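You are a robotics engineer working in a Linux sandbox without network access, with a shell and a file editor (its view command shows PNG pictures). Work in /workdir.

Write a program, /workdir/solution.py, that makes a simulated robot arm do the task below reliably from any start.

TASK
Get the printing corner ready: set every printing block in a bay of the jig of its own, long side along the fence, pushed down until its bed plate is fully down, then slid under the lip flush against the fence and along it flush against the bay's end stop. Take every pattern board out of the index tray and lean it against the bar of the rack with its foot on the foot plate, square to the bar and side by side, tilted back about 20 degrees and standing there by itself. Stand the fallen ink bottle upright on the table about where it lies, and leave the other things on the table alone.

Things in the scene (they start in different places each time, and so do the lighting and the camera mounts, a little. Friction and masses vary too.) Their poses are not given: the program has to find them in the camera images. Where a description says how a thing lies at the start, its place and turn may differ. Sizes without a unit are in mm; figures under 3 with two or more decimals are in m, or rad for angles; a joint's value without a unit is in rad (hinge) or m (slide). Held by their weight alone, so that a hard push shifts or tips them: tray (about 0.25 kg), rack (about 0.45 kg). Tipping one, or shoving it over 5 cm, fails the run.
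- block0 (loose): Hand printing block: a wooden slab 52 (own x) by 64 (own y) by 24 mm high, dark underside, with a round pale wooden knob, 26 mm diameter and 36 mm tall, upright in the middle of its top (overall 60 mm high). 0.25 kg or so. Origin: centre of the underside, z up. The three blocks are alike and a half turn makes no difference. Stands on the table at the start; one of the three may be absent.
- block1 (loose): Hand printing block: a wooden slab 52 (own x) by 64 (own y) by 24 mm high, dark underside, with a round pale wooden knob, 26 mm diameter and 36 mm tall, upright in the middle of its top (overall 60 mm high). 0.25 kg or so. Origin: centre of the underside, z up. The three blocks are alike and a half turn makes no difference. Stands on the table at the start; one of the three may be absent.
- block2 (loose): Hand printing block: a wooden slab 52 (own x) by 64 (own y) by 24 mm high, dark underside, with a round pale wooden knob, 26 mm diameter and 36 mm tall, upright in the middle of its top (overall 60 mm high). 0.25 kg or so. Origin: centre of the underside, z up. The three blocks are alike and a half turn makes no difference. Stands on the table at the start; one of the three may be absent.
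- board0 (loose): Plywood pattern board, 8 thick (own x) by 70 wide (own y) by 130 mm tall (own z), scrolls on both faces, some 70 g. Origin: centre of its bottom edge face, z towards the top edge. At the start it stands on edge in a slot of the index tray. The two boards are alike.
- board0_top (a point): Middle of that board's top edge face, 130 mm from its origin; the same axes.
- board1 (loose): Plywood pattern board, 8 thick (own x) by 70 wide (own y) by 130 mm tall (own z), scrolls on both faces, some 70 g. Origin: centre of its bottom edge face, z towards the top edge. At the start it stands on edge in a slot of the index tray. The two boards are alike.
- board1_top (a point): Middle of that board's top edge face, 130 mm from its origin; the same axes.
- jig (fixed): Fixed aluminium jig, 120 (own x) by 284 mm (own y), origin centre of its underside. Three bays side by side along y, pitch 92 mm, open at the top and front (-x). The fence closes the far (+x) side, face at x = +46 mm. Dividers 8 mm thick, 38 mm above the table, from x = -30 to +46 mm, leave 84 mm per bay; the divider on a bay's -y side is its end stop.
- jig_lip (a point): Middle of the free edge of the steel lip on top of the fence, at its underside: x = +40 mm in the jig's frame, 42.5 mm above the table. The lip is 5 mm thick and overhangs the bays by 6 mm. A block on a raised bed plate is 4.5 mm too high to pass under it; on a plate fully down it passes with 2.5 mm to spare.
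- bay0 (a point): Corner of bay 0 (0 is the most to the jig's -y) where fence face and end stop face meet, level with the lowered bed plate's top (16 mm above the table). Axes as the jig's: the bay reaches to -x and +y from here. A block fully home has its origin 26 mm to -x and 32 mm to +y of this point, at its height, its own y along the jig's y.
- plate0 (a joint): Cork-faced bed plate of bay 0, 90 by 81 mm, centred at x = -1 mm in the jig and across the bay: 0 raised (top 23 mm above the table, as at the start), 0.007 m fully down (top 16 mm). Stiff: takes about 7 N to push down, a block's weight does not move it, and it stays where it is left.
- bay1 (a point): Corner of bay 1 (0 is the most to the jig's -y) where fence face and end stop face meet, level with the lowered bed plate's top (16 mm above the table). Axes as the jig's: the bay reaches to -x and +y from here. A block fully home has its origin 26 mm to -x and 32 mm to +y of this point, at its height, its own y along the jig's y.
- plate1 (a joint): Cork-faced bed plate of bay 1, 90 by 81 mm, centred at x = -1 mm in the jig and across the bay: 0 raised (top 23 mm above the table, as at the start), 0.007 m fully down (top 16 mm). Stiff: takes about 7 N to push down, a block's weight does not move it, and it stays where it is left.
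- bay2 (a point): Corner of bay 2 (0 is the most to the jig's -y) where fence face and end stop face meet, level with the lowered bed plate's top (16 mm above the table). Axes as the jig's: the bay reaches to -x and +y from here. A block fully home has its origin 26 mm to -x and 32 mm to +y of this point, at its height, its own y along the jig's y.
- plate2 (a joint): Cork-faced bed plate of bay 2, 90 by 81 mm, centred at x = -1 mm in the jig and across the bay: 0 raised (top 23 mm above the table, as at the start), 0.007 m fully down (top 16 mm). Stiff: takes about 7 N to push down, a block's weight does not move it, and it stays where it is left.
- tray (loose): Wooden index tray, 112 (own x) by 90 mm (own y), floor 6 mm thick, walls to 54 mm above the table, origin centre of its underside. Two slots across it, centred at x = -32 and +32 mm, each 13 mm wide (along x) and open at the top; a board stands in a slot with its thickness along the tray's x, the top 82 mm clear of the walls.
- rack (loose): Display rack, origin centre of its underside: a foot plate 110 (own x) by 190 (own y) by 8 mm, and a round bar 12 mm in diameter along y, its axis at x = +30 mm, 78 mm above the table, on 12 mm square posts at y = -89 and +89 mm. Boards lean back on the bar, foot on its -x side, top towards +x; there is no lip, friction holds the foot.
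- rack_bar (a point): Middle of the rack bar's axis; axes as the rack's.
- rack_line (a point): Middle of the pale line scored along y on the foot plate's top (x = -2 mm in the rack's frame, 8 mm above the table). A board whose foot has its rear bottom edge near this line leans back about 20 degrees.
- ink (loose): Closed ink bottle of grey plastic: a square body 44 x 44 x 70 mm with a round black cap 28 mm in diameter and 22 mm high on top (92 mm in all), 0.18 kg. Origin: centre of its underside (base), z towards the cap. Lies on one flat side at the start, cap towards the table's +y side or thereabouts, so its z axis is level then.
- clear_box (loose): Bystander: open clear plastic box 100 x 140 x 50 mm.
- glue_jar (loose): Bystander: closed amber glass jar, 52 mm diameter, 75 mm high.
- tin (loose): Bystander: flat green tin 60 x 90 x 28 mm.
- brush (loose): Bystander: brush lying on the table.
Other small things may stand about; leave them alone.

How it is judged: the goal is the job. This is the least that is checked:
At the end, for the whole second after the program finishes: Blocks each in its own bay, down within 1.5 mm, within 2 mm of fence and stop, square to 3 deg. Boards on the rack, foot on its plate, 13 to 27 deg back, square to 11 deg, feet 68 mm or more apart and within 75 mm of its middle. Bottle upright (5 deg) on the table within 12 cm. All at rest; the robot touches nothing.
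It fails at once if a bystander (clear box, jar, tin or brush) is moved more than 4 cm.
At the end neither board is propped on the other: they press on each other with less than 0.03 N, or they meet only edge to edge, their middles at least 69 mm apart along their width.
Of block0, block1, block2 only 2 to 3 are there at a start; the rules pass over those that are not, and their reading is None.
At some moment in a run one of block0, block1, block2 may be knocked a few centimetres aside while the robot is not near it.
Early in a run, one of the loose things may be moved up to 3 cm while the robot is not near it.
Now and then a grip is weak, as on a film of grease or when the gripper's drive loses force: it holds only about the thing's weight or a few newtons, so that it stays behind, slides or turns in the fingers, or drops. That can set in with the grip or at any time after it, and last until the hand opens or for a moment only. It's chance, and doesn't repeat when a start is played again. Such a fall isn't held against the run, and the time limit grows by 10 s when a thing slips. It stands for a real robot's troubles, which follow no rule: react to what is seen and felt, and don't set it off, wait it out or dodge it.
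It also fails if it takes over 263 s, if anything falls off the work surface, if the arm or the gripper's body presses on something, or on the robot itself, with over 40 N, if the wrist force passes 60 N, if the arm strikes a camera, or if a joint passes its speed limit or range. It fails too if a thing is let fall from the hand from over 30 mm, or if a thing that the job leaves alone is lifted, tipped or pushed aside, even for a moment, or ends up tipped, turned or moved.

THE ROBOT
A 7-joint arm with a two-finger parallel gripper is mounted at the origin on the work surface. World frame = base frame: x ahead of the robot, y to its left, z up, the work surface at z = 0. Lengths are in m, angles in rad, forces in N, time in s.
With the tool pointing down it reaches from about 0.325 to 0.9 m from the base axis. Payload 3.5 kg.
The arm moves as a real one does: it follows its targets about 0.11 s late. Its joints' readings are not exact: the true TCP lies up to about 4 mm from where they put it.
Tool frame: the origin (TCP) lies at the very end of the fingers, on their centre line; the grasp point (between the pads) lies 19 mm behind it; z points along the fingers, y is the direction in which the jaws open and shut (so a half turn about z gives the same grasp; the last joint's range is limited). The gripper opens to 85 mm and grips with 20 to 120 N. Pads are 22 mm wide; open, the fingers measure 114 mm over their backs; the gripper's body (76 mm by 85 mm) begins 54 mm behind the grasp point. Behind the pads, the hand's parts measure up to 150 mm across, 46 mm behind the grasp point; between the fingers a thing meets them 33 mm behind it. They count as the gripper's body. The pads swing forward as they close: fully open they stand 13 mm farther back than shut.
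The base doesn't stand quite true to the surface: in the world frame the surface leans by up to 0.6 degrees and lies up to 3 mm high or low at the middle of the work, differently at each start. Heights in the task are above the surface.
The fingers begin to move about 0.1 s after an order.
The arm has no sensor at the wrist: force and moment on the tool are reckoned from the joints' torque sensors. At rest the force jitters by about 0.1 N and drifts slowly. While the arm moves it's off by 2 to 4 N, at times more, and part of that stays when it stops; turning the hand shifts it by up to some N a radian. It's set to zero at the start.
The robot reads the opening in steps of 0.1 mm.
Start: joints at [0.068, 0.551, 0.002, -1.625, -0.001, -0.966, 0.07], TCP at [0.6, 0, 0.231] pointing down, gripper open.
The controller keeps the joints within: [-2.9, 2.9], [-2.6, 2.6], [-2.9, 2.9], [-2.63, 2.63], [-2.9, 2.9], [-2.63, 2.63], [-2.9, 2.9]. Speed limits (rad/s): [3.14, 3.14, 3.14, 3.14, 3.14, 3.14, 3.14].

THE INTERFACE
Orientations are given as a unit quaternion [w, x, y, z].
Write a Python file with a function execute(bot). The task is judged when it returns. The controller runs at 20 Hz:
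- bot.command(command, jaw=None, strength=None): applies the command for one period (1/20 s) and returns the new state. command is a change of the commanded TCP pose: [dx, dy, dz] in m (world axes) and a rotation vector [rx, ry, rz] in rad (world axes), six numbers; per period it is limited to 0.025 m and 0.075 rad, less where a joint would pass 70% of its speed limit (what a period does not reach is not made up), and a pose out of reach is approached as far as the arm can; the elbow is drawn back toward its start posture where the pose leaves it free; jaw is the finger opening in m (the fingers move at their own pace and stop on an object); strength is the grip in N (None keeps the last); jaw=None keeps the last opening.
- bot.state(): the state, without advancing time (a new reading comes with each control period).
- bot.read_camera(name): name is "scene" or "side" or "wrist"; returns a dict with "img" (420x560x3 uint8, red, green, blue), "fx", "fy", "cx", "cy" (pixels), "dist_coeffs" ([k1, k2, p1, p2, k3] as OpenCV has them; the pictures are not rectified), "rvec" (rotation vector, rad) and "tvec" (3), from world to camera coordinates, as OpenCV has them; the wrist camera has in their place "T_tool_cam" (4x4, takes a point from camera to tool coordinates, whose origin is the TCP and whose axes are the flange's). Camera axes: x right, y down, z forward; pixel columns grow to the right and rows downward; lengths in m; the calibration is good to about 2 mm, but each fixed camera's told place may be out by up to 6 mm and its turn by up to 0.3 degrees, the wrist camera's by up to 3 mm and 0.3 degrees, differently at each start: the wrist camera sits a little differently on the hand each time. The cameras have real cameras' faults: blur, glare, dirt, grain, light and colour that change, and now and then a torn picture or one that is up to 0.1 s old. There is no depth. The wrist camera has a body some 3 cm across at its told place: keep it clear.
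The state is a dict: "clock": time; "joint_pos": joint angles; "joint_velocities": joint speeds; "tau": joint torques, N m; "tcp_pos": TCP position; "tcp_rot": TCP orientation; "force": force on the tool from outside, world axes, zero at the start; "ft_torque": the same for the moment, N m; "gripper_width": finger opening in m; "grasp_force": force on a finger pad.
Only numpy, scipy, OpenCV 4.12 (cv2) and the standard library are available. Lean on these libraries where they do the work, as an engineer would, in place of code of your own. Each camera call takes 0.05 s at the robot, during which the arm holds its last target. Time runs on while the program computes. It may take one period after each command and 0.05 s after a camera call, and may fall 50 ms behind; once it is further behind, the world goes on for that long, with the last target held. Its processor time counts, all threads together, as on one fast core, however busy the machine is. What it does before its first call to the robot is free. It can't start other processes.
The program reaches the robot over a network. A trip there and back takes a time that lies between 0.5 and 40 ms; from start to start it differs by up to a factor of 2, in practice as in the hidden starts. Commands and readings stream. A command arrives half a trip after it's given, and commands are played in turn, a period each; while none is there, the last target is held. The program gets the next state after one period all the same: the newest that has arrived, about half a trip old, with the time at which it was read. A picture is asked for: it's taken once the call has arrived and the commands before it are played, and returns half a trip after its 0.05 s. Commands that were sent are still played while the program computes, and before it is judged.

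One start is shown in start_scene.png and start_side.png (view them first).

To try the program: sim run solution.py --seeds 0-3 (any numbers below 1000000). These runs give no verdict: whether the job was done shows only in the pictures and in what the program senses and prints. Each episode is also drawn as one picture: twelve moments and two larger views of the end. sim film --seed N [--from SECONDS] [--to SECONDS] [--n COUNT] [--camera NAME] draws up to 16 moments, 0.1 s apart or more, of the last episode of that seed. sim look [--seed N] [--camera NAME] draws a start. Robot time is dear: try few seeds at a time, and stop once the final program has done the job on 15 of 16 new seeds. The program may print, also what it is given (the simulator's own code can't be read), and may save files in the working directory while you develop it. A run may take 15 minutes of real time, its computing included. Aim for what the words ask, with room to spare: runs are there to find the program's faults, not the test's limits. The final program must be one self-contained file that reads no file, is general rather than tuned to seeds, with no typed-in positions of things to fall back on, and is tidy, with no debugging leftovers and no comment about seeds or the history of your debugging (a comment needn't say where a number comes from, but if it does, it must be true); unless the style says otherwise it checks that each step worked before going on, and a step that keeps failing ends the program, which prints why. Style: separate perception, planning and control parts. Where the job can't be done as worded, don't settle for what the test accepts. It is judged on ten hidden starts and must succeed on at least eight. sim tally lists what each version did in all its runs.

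View /workdir/start_scene.png

View /workdir/start_side.png

```bash
cd /workdir; ls -la; sim --help; sim run --help; sim film --help; sim look --help; nproc; python3 -V
```

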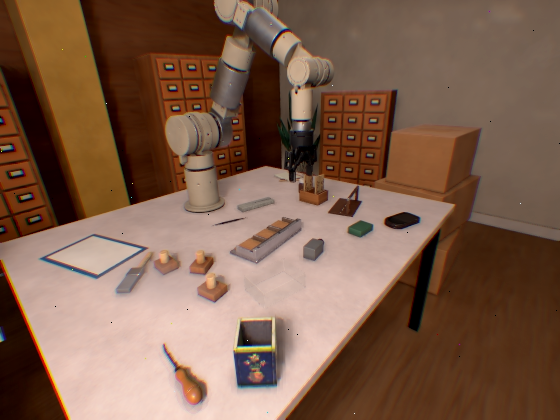

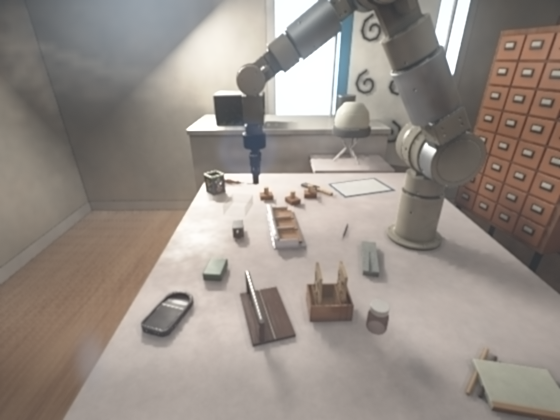

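```text
total 504
drwxr-xr-x  3 agent agent   4096 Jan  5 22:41 .
drwxr-xr-x 23 root  root    4096 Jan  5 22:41 ..
drwxr-xr-x  2 agent agent   4096 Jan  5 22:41 pics
-rw-r--r--  1 agent agent 262499 Jan  1  1970 start_scene.png
-rw-r--r--  1 agent agent 237103 Jan  1  1970 start_side.png
usage: sim [-h] {run,look,film,tally} ...

positional arguments:
  {run,look,film,tally}

options:
  -h, --help            show this help message and exit
usage: sim run [-h] [--seeds SEEDS] [--film] program

positional arguments:
  program

options:
  -h, --help     show this help message and exit
  --seeds SEEDS
  --film
usage: sim film [-h] [--seed SEED] [--from START] [--to STOP] [--n N]
                [--camera CAMERA]

options:
  -h, --help       show this help message and exit
  --seed SEED
  --from START
  --to STOP
  --n N
  --camera CAMERA
usage: sim look [-h] [--seed SEED] [--camera CAMERA]

options:
  -h, --help       show this help message and exit
  --seed SEED
  --camera CAMERA
4
Python 3.13.15
```

```bash
cd /workdir; sim tally; for s in 1 2 3; do sim look --seed $s; done; sim look --seed 1 --camera wrist; ls -R pics; python3 -c "import cv2,scipy,numpy;print(cv2.__version__,scipy.__version__,numpy.__version__)"; python3 -c "import matplotlib"
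```

```text
no runs yet
picture: /workdir/pics/look_1.png
picture: /workdir/pics/look_2.png
picture: /workdir/pics/look_3.png
picture: /workdir/pics/look_4.png
pics:
look_1.png
look_2.png
look_3.png
look_4.png
4.12.0 1.16.1 2.3.5
Traceback (most recent call last):
  File "<string>", line 1, in <module>
    import matplotlib
ModuleNotFoundError: No module named 'matplotlib'
```

View /workdir/pics/look_1.png

View /workdir/pics/look_2.png

View /workdir/pics/look_3.png

View /workdir/pics/look_4.png

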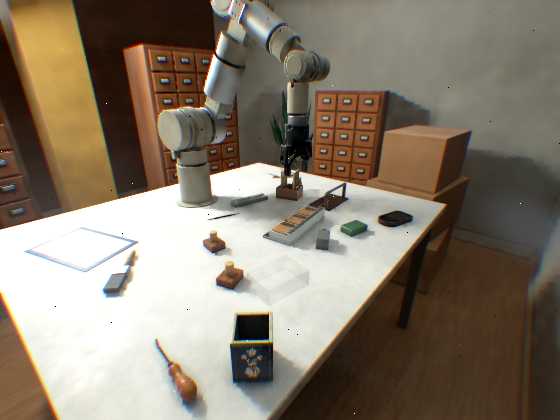

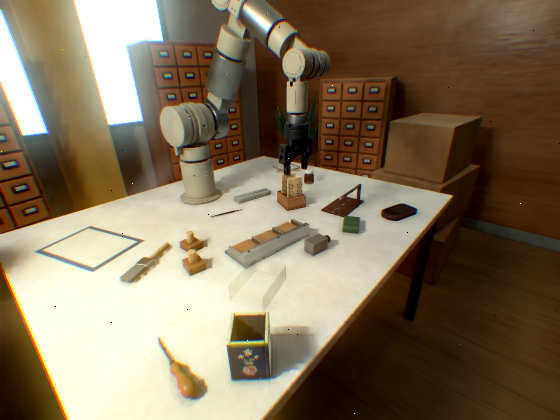

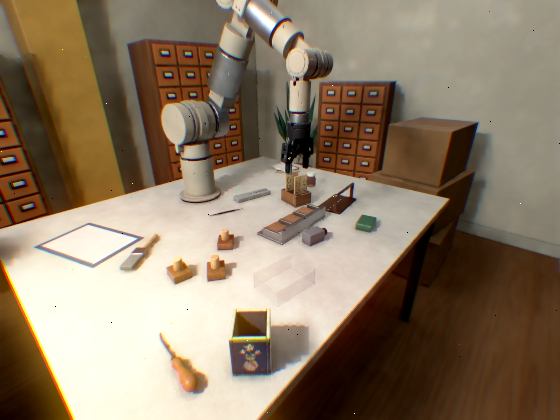

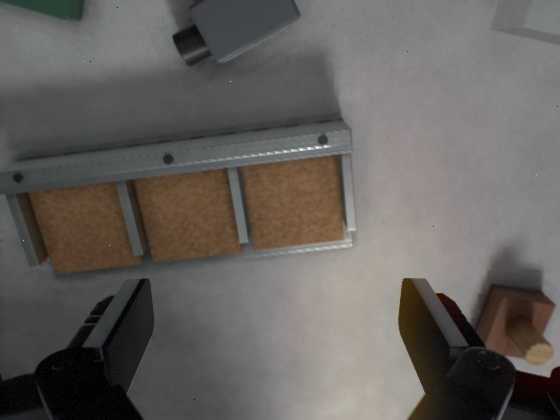

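```bash
cd /workdir; mkdir -p data; cat > p0.py <<'E'
import numpy as np
def execute(bot):
    np.set_printoptions(precision=4,suppress=True)
    print(bot.state())
    for n in ("scene","side","wrist"):
        c=bot.read_camera(n); print(n,{k:v for k,v in c.items() if k!='img'})
    import os,sys
    print(os.getcwd(), [a for a in dir(bot) if not a.startswith('_')])
E
sim run p0.py --seeds 1
```

```text
seed 1: ran (1.47 s)
  peaks (forces smoothed over 0.04 s; joint_speed as a share of its limit): {'wrist_N': 0.17, 'joint_speed': 0.0}
  printed:
    {'clock': 0.0, 'joint_pos': array([ 0.0679,  0.5514,  0.0032, -1.6246,  0.0001, -0.9655,  0.0703]), 'joint_velocities': array([-0.0055, -0.0001,  0.0027,  0.0034,  0.0019,  0.0035,  0.0017]), 'tau': array([ -0.4479, -69.1072,  -5.5958,  18.9673,  -1.2283,  -0.0221,
             0.004 ]), 'tcp_pos': array([0.6001, 0.0012, 0.2311]), 'tcp_rot': array([-0.0009,  1.    ,  0.0003, -0.    ]), 'force': array([0., 0., 0.]), 'ft_torque': array([ 0.0037, -0.0086,  0.0025]), 'grasp_force': 0.0, 'gripper_width': 0.085408}
    scene {'fx': 287.7, 'fy': 287.7, 'cx': 279.5, 'cy': 209.5, 'dist_coeffs': array([-0.0076,  0.0103,  0.    ,  0.    ,  0.    ]), 'rvec': array([ 1.8746,  0.6848, -0.453 ]), 'tvec': array([-0.4054, -0.0468,  1.4089])}
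    side {'fx': 305.9816666666667, 'fy': 305.795, 'cx': 280.67833333333334, 'cy': 213.79333333333335, 'dist_coeffs': array([0., 0., 0., 0., 0.]), 'rvec': array([-0.0275, -2.6513,  1.6796]), 'tvec': array([0.5411, 0.0879, 1.1935])}
    wrist {'fx': 431.97875, 'fy': 431.97875, 'cx': 276.805, 'cy': 189.98749999999998, 'dist_coeffs': array([0., 0., 0., 0., 0.]), 'T_tool_cam': array([[-0.0004, -0.9469, -0.3215,  0.0833],
           [ 1.    , -0.0004, -0.    , -0.0015],
           [-0.0001, -0.3215,  0.9469, -0.1429],
           [ 0.    ,  0.    ,  0.    ,  1.    ]])}
    /workdir ['Unreachable', 'command', 'read_camera', 'state']
1 run
```

```bash
cd /workdir; cat > p1.py <<'E'
import numpy as np, pickle, glob
from scipy.spatial.transform import Rotation as Ro
def RR(s): return Ro.from_quat(s['tcp_rot'],scalar_first=True)
def down(yaw,tilt=0): return Ro.from_euler('z',yaw,degrees=True)*Ro.from_euler('x',180,degrees=True)*Ro.from_euler('y',tilt,degrees=True)
def execute(bot):
    log=[];views=[]
    s=bot.state(); cur=[s['tcp_pos'].copy(),RR(s)]
    def move(p,R,jaw=None):
        p=np.array(p,float); dp=p-cur[0]; dr=(R*cur[1].inv()).as_rotvec()
        n=int(max(np.linalg.norm(dp)/0.012,np.linalg.norm(dr)/0.04,6))+1
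        u=np.linspace(0,1,n+1); u=np.diff(3*u*u-2*u**3)
        for k in u: log.append(bot.command(np.r_[dp*k,dr*k],jaw))
        for k in range(8): log.append(bot.command(np.zeros(6)))
        cur[:]=p,R
        s=log[-1]; print(np.round((s['tcp_pos']-p)*1e3,1),np.round((RR(s)*R.inv()).as_rotvec(degrees=True),2),np.round(s['joint_pos'],2),np.round(s['force'],1))
    def snap(n='wrist'):
        c=bot.read_camera(n); c['state']=bot.state(); c['name']=n; views.append(c)
    snap('scene');snap('side');snap()
    move([.55,0,.36],down(0,15));snap()
    move([.50,-.3,.36],down(0,15));snap()
    move([.50,-.3,.16],down(0));snap()
    move([.55,.33,.36],down(0,15));snap()
    move([.55,.33,.26],down(90));snap()
    move([.6,0,.2],down(90));snap()
    move([.6,0,.2],down(-90));snap()
    move([.7,0,.2],down(-90,45));snap()
    move([.7,0,.2],down(-90,-45),0.0);snap()
    snap('scene');snap('side')
    pickle.dump((log,views),open('data/s%02d.pkl'%len(glob.glob('data/s*.pkl')),'wb'))
E
time sim run p1.py --seeds 0
```

```text
seed 0: ran (21.73 s)
  peaks (forces smoothed over 0.04 s; joint_speed as a share of its limit): {'wrist_N': 2.36, 'joint_speed': 0.39}
  printed:
    [ 3.3 -1.1  4.2] [-0.05 -0.48 -0.1 ] [ 0.16  0.23 -0.09 -1.79 -0.   -0.85  0.08] [ 0.2  0.4 -0.2]
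    [ 4.6 -0.1  7.5] [-0.03 -0.87  0.04] [-0.47  0.31 -0.11 -1.64  0.22 -0.97 -0.67] [ 0.2  0.4 -0.4]
    [ 5.2 -1.1  8.7] [-0.13 -1.    0.01] [-0.41  0.63 -0.09 -1.7   0.08 -0.8  -0.54] [ 0.3  1.2 -1. ]
    [ 3.8 -0.9  7.1] [-0.03 -0.81 -0.04] [ 0.75  0.41 -0.08 -1.55 -0.17 -0.97  0.76] [ 0.7  0.6 -1. ]
    [ 4.1 -0.9  7.3] [ 0.82 -0.08 -0.02] [ 0.44  0.53  0.25 -1.53 -0.13 -1.08 -0.86] [-6.9 -5.5  0.6]
    [ 4.1 -0.4  7.5] [ 0.83 -0.08  0.01] [ 0.    0.56  0.08 -1.66 -0.04 -0.91 -1.47] [-5.5 -3.1 -0.6]
    [ 4.  -0.9  7.2] [-0.81  0.04 -0.05] [ 0.28  0.7  -0.35 -1.52  0.26 -0.96  1.43] [ 2.7 -4.3 -0.5]
    [ 4.4 -0.8  8.5] [-0.71 -0.13 -0.07] [ 0.59  1.1  -0.51 -1.21 -0.33 -1.17  2.03] [ 2.1 -4.7 -0.6]
    [ 3.9 -0.2  7.7] [-0.83  0.04  0.1 ] [-0.48  0.84  0.37 -1.26  0.5  -1.29  1.18] [ 3.6 -4.3 -1.4]
seed 0 drawn, picture: /workdir/pics/film_2_0.png
1 run

real	0m27.687s
user	0m0.033s
sys	0m0.009s
```

```bash
cd /workdir; cat > mont.py <<'E'
import pickle,sys,cv2,numpy as np
def mont(ims,fn,c=3):
    ims=list(ims)
    while len(ims)%c: ims.append(np.zeros_like(ims[0]))
    cv2.imwrite(fn,np.vstack([np.hstack(ims[i:i+c]) for i in range(0,len(ims),c)])[...,::-1])
if __name__=='__main__':
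    log,v=pickle.load(open(sys.argv[1],'rb'))
    mont([x['img'] for x in v[2:]],'m.png')
E
python3 mont.py data/s00.pkl; python3 -c "
import pickle,numpy as np
from scipy.spatial.transform import Rotation as Ro
np.set_printoptions(precision=4,suppress=True,linewidth=200)
log,v=pickle.load(open('data/s00.pkl','rb'))
for s in log[:60]: print(round(s['clock'],3),s['tcp_pos'],Ro.from_quat(s['tcp_rot'],scalar_first=True).as_euler('xyz',degrees=True).round(2),s['force'].round(1),s['joint_pos'].round(3))
"
```

View /workdir/m.png

```text
0.225 [0.596  0.001  0.2242] [-179.95    0.81    0.05] [-0.4 -0.3  0.1] [ 0.068  0.56   0.003 -1.63   0.    -0.966  0.07 ]
0.275 [0.596  0.0012 0.2242] [-179.94    0.79    0.05] [-0.2 -0.6 -0.3] [ 0.068  0.56   0.004 -1.63   0.    -0.965  0.07 ]
0.325 [0.5957 0.0008 0.2259] [-179.96    0.49    0.06] [ 0.4 -1.5 -1.8] [ 0.069  0.555  0.002 -1.635  0.    -0.961  0.07 ]
0.375 [0.5938 0.0002 0.2319] [-180.     -0.25    0.03] [ 0.4  0.7 -3. ] [ 0.072  0.54  -0.002 -1.645  0.001 -0.953  0.069]
0.425 [ 0.5907 -0.0001  0.2428] [179.98  -1.48  -0.  ] [-0.1  0.6 -3.1] [ 0.078  0.514 -0.01  -1.66   0.003 -0.942  0.068]
0.475 [ 0.5866 -0.0003  0.2568] [179.96  -3.06  -0.01] [ 1.5  0.8 -3.4] [ 0.085  0.48  -0.019 -1.679  0.005 -0.929  0.067]
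0.525 [ 0.5816 -0.0004  0.2732] [179.94  -4.89  -0.02] [-0.4  0.2 -1.7] [ 0.095  0.441 -0.029 -1.7    0.007 -0.915  0.066]
0.575 [ 0.5762 -0.0006  0.291 ] [179.92  -6.91  -0.  ] [-0.3  1.8 -3. ] [ 0.106  0.399 -0.04  -1.721  0.007 -0.901  0.066]
0.625 [ 0.5707 -0.0005  0.309 ] [179.94  -8.95  -0.01] [-0.5 -0.3  0.1] [ 0.117  0.357 -0.051 -1.741  0.007 -0.889  0.068]
0.675 [ 0.5652 -0.0003  0.3261] [-179.99  -10.9    -0.06] [-1.9  1.  -1.4] [ 0.129  0.316 -0.061 -1.758  0.007 -0.878  0.07 ]
0.725 [ 0.5602 -0.0003  0.3414] [-179.96  -12.66   -0.08] [-0.4  0.9 -0. ] [ 0.139  0.28  -0.071 -1.772  0.005 -0.869  0.073]
0.775 [ 0.5561 -0.0005  0.3541] [-179.95  -14.11   -0.07] [-2.5  1.1  0.7] [ 0.148  0.251 -0.078 -1.783  0.002 -0.862  0.076]
0.825 [ 0.5533 -0.0006  0.3631] [-179.93  -15.15   -0.07] [-1.2  0.7  1.8] [ 0.155  0.231 -0.084 -1.79  -0.    -0.858  0.078]
0.875 [ 0.552  -0.0007  0.3678] [-179.92  -15.7    -0.07] [-1.4  0.2  1.7] [ 0.159  0.22  -0.087 -1.793 -0.001 -0.855  0.079]
0.925 [ 0.5523 -0.0006  0.3683] [-179.94  -15.84   -0.06] [-0.1  0.1  0.3] [ 0.16   0.219 -0.088 -1.794 -0.002 -0.854  0.079]
0.975 [ 0.5525 -0.0004  0.3663] [-179.97  -15.67   -0.03] [ 0.3  0.8 -0.6] [ 0.16   0.223 -0.087 -1.794 -0.002 -0.853  0.079]
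1.025 [ 0.5525 -0.0004  0.3646] [180.   -15.49  -0.03] [ 1.1  1.  -0.6] [ 0.161  0.226 -0.088 -1.794 -0.002 -0.853  0.079]
1.075 [ 0.5528 -0.0007  0.3637] [179.97 -15.42  -0.05] [ 0.3  0.5 -0.3] [ 0.161  0.228 -0.089 -1.794 -0.002 -0.852  0.079]
1.125 [ 0.553  -0.001   0.3636] [179.95 -15.41  -0.07] [ 0.3  0.5 -0.5] [ 0.161  0.229 -0.09  -1.793 -0.002 -0.852  0.079]
1.175 [ 0.5533 -0.0011  0.3642] [179.95 -15.48  -0.09] [ 0.2  0.4 -0.2] [ 0.162  0.229 -0.09  -1.792 -0.002 -0.852  0.079]
1.292 [ 0.5537 -0.0012  0.3651] [179.93 -15.59  -0.06] [0.3 0.  0.1] [ 0.163  0.228 -0.092 -1.791 -0.002 -0.852  0.079]
1.342 [ 0.5537 -0.0013  0.3655] [179.91 -15.64   0.02] [0.2 0.3 0.3] [ 0.163  0.227 -0.092 -1.791 -0.002 -0.852  0.077]
1.392 [ 0.5537 -0.002   0.366 ] [179.88 -15.69   0.18] [ 0.2  2.  -1.1] [ 0.162  0.226 -0.093 -1.791 -0.001 -0.852  0.072]
1.442 [ 0.5533 -0.0046  0.3664] [179.91 -15.74   0.27] [0.7 2.5 0. ] [ 0.157  0.225 -0.094 -1.791  0.003 -0.852  0.063]
1.492 [ 0.5526 -0.0101  0.3668] [179.93 -15.79   0.26] [ 0.2  1.9 -0.8] [ 0.147  0.224 -0.097 -1.791  0.008 -0.852  0.047]
1.542 [ 0.5517 -0.0179  0.3673] [179.92 -15.86   0.24] [-1.   1.2 -0.4] [ 0.133  0.223 -0.1   -1.791  0.015 -0.852  0.027]
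1.592 [ 0.5505 -0.0275  0.3676] [179.91 -15.93   0.22] [-0.2  2.7 -0.2] [ 0.116  0.222 -0.104 -1.791  0.023 -0.852  0.002]
1.642 [ 0.5488 -0.0386  0.3677] [179.91 -15.95   0.22] [1.7 1.5 0.3] [ 0.095  0.221 -0.108 -1.791  0.033 -0.853 -0.028]
1.692 [ 0.5462 -0.0514  0.3673] [179.91 -15.89   0.2 ] [-1.5  1.1 -0.7] [ 0.071  0.22  -0.112 -1.791  0.044 -0.855 -0.063]
1.742 [ 0.5435 -0.0653  0.3671] [179.91 -15.85   0.17] [ 1.8  1.9 -1.2] [ 0.044  0.221 -0.117 -1.79   0.057 -0.857 -0.1  ]
1.792 [ 0.541  -0.0804  0.3675] [179.9  -15.89   0.15] [-0.3  1.6 -0.8] [ 0.014  0.221 -0.121 -1.787  0.07  -0.861 -0.141]
1.842 [ 0.5385 -0.0963  0.3679] [179.89 -15.93   0.13] [-1.3  1.4 -0.6] [-0.018  0.222 -0.125 -1.782  0.084 -0.865 -0.184]
1.892 [ 0.5358 -0.1129  0.3681] [179.88 -15.94   0.11] [ 0.5  1.8 -0.4] [-0.052  0.225 -0.129 -1.776  0.098 -0.869 -0.229]
1.942 [ 0.5329 -0.1299  0.368 ] [179.88 -15.93   0.08] [ 0.   1.8 -0.4] [-0.088  0.229 -0.132 -1.769  0.112 -0.875 -0.274]
1.992 [ 0.53   -0.1472  0.368 ] [179.87 -15.92   0.06] [-0.1  1.  -1.2] [-0.124  0.234 -0.135 -1.761  0.127 -0.882 -0.32 ]
2.042 [ 0.5271 -0.1645  0.3679] [179.86 -15.91   0.04] [ 0.1  1.5 -1.2] [-0.161  0.24  -0.137 -1.751  0.14  -0.889 -0.364]
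2.092 [ 0.5242 -0.1817  0.3678] [179.86 -15.9    0.01] [-0.8  1.5 -1.4] [-0.198  0.248 -0.138 -1.74   0.154 -0.897 -0.408]
2.142 [ 0.5214 -0.1985  0.3677] [179.85 -15.89  -0.02] [-0.2  1.4 -1.5] [-0.235  0.255 -0.139 -1.729  0.166 -0.905 -0.45 ]
2.192 [ 0.5187 -0.2148  0.3676] [179.85 -15.87  -0.05] [0.  0.3 0.5] [-0.27   0.264 -0.139 -1.716  0.177 -0.914 -0.489]
2.242 [ 0.5158 -0.2306  0.3675] [179.83 -15.85  -0.11] [-0.2  0.8 -0.2] [-0.304  0.272 -0.139 -1.703  0.187 -0.923 -0.525]
2.292 [ 0.5129 -0.2457  0.3674] [179.81 -15.83  -0.2 ] [-1.   1.  -0.3] [-0.336  0.281 -0.138 -1.691  0.196 -0.931 -0.558]
2.342 [ 0.5104 -0.2592  0.3672] [179.8  -15.81  -0.24] [ 0.1  0.3 -2. ] [-0.365  0.289 -0.137 -1.678  0.203 -0.939 -0.587]
2.392 [ 0.5085 -0.271   0.367 ] [179.81 -15.8   -0.25] [-1.1  0.5 -0.9] [-0.391  0.297 -0.134 -1.667  0.209 -0.947 -0.612]
2.442 [ 0.5067 -0.2813  0.3668] [179.81 -15.78  -0.27] [-0.2  0.6 -0.6] [-0.413  0.304 -0.132 -1.656  0.214 -0.953 -0.633]
2.492 [ 0.5052 -0.2899  0.3666] [179.81 -15.77  -0.29] [-0.4 -0.8 -2.2] [-0.432  0.31  -0.129 -1.648  0.218 -0.959 -0.65 ]
2.542 [ 0.504  -0.2965  0.3665] [179.81 -15.76  -0.31] [-1.   0.  -0.2] [-0.447  0.314 -0.126 -1.641  0.22  -0.963 -0.662]
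2.592 [ 0.5032 -0.3005  0.3663] [179.84 -15.74  -0.32] [ 0.   0.2 -0.5] [-0.457  0.317 -0.124 -1.637  0.222 -0.966 -0.67 ]
2.642 [ 0.5031 -0.3019  0.3663] [179.89 -15.74  -0.26] [ 0.7  0.2 -0.6] [-0.463  0.318 -0.121 -1.635  0.222 -0.968 -0.673]
2.692 [ 0.5035 -0.3014  0.3665] [179.94 -15.77  -0.15] [-0.3  0.5 -0.7] [-0.465  0.317 -0.117 -1.635  0.222 -0.968 -0.675]
2.742 [ 0.5041 -0.3007  0.3667] [179.98 -15.81  -0.07] [-0.3  0.6 -1.2] [-0.466  0.316 -0.115 -1.635  0.222 -0.969 -0.675]
2.792 [ 0.5047 -0.3002  0.367 ] [180.   -15.86   0.  ] [-0.4  0.8 -0.9] [-0.467  0.316 -0.112 -1.635  0.222 -0.969 -0.675]
2.842 [ 0.505  -0.3     0.3675] [179.99 -15.91   0.03] [-0.4  0.1 -0.6] [-0.468  0.315 -0.11  -1.635  0.222 -0.969 -0.674]
2.892 [ 0.5048 -0.3001  0.3676] [179.97 -15.9    0.05] [-0.4  0.1 -0.6] [-0.469  0.314 -0.108 -1.636  0.22  -0.969 -0.673]
2.942 [ 0.5046 -0.3001  0.3675] [179.97 -15.87   0.04] [ 0.2  0.4 -0.4] [-0.471  0.313 -0.106 -1.636  0.219 -0.969 -0.673]
3.058 [ 0.5042 -0.3003  0.3673] [179.99 -15.83   0.02] [ 0.8  0.8 -1. ] [-0.474  0.312 -0.103 -1.638  0.217 -0.969 -0.671]
3.108 [ 0.5041 -0.3004  0.3671] [179.98 -15.8    0.  ] [ 0.8  1.  -0.8] [-0.475  0.312 -0.102 -1.638  0.216 -0.969 -0.67 ]
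3.158 [ 0.5041 -0.301   0.3661] [179.88 -15.75  -0.02] [ 0.1 -0.  -0. ] [-0.475  0.313 -0.101 -1.64   0.214 -0.966 -0.669]
3.208 [ 0.5042 -0.3017  0.3625] [179.77 -15.5   -0.04] [-0.4  0.1  1.4] [-0.474  0.318 -0.1   -1.643  0.21  -0.96  -0.666]
3.258 [ 0.504  -0.3023  0.3545] [179.75 -14.92  -0.09] [-0.6  1.   1.7] [-0.473  0.328 -0.099 -1.649  0.204 -0.951 -0.661]
3.308 [ 0.5039 -0.3022  0.3429] [179.8  -14.03  -0.12] [-0.8 -0.2 -0.1] [-0.469  0.344 -0.098 -1.657  0.196 -0.94  -0.655]
```

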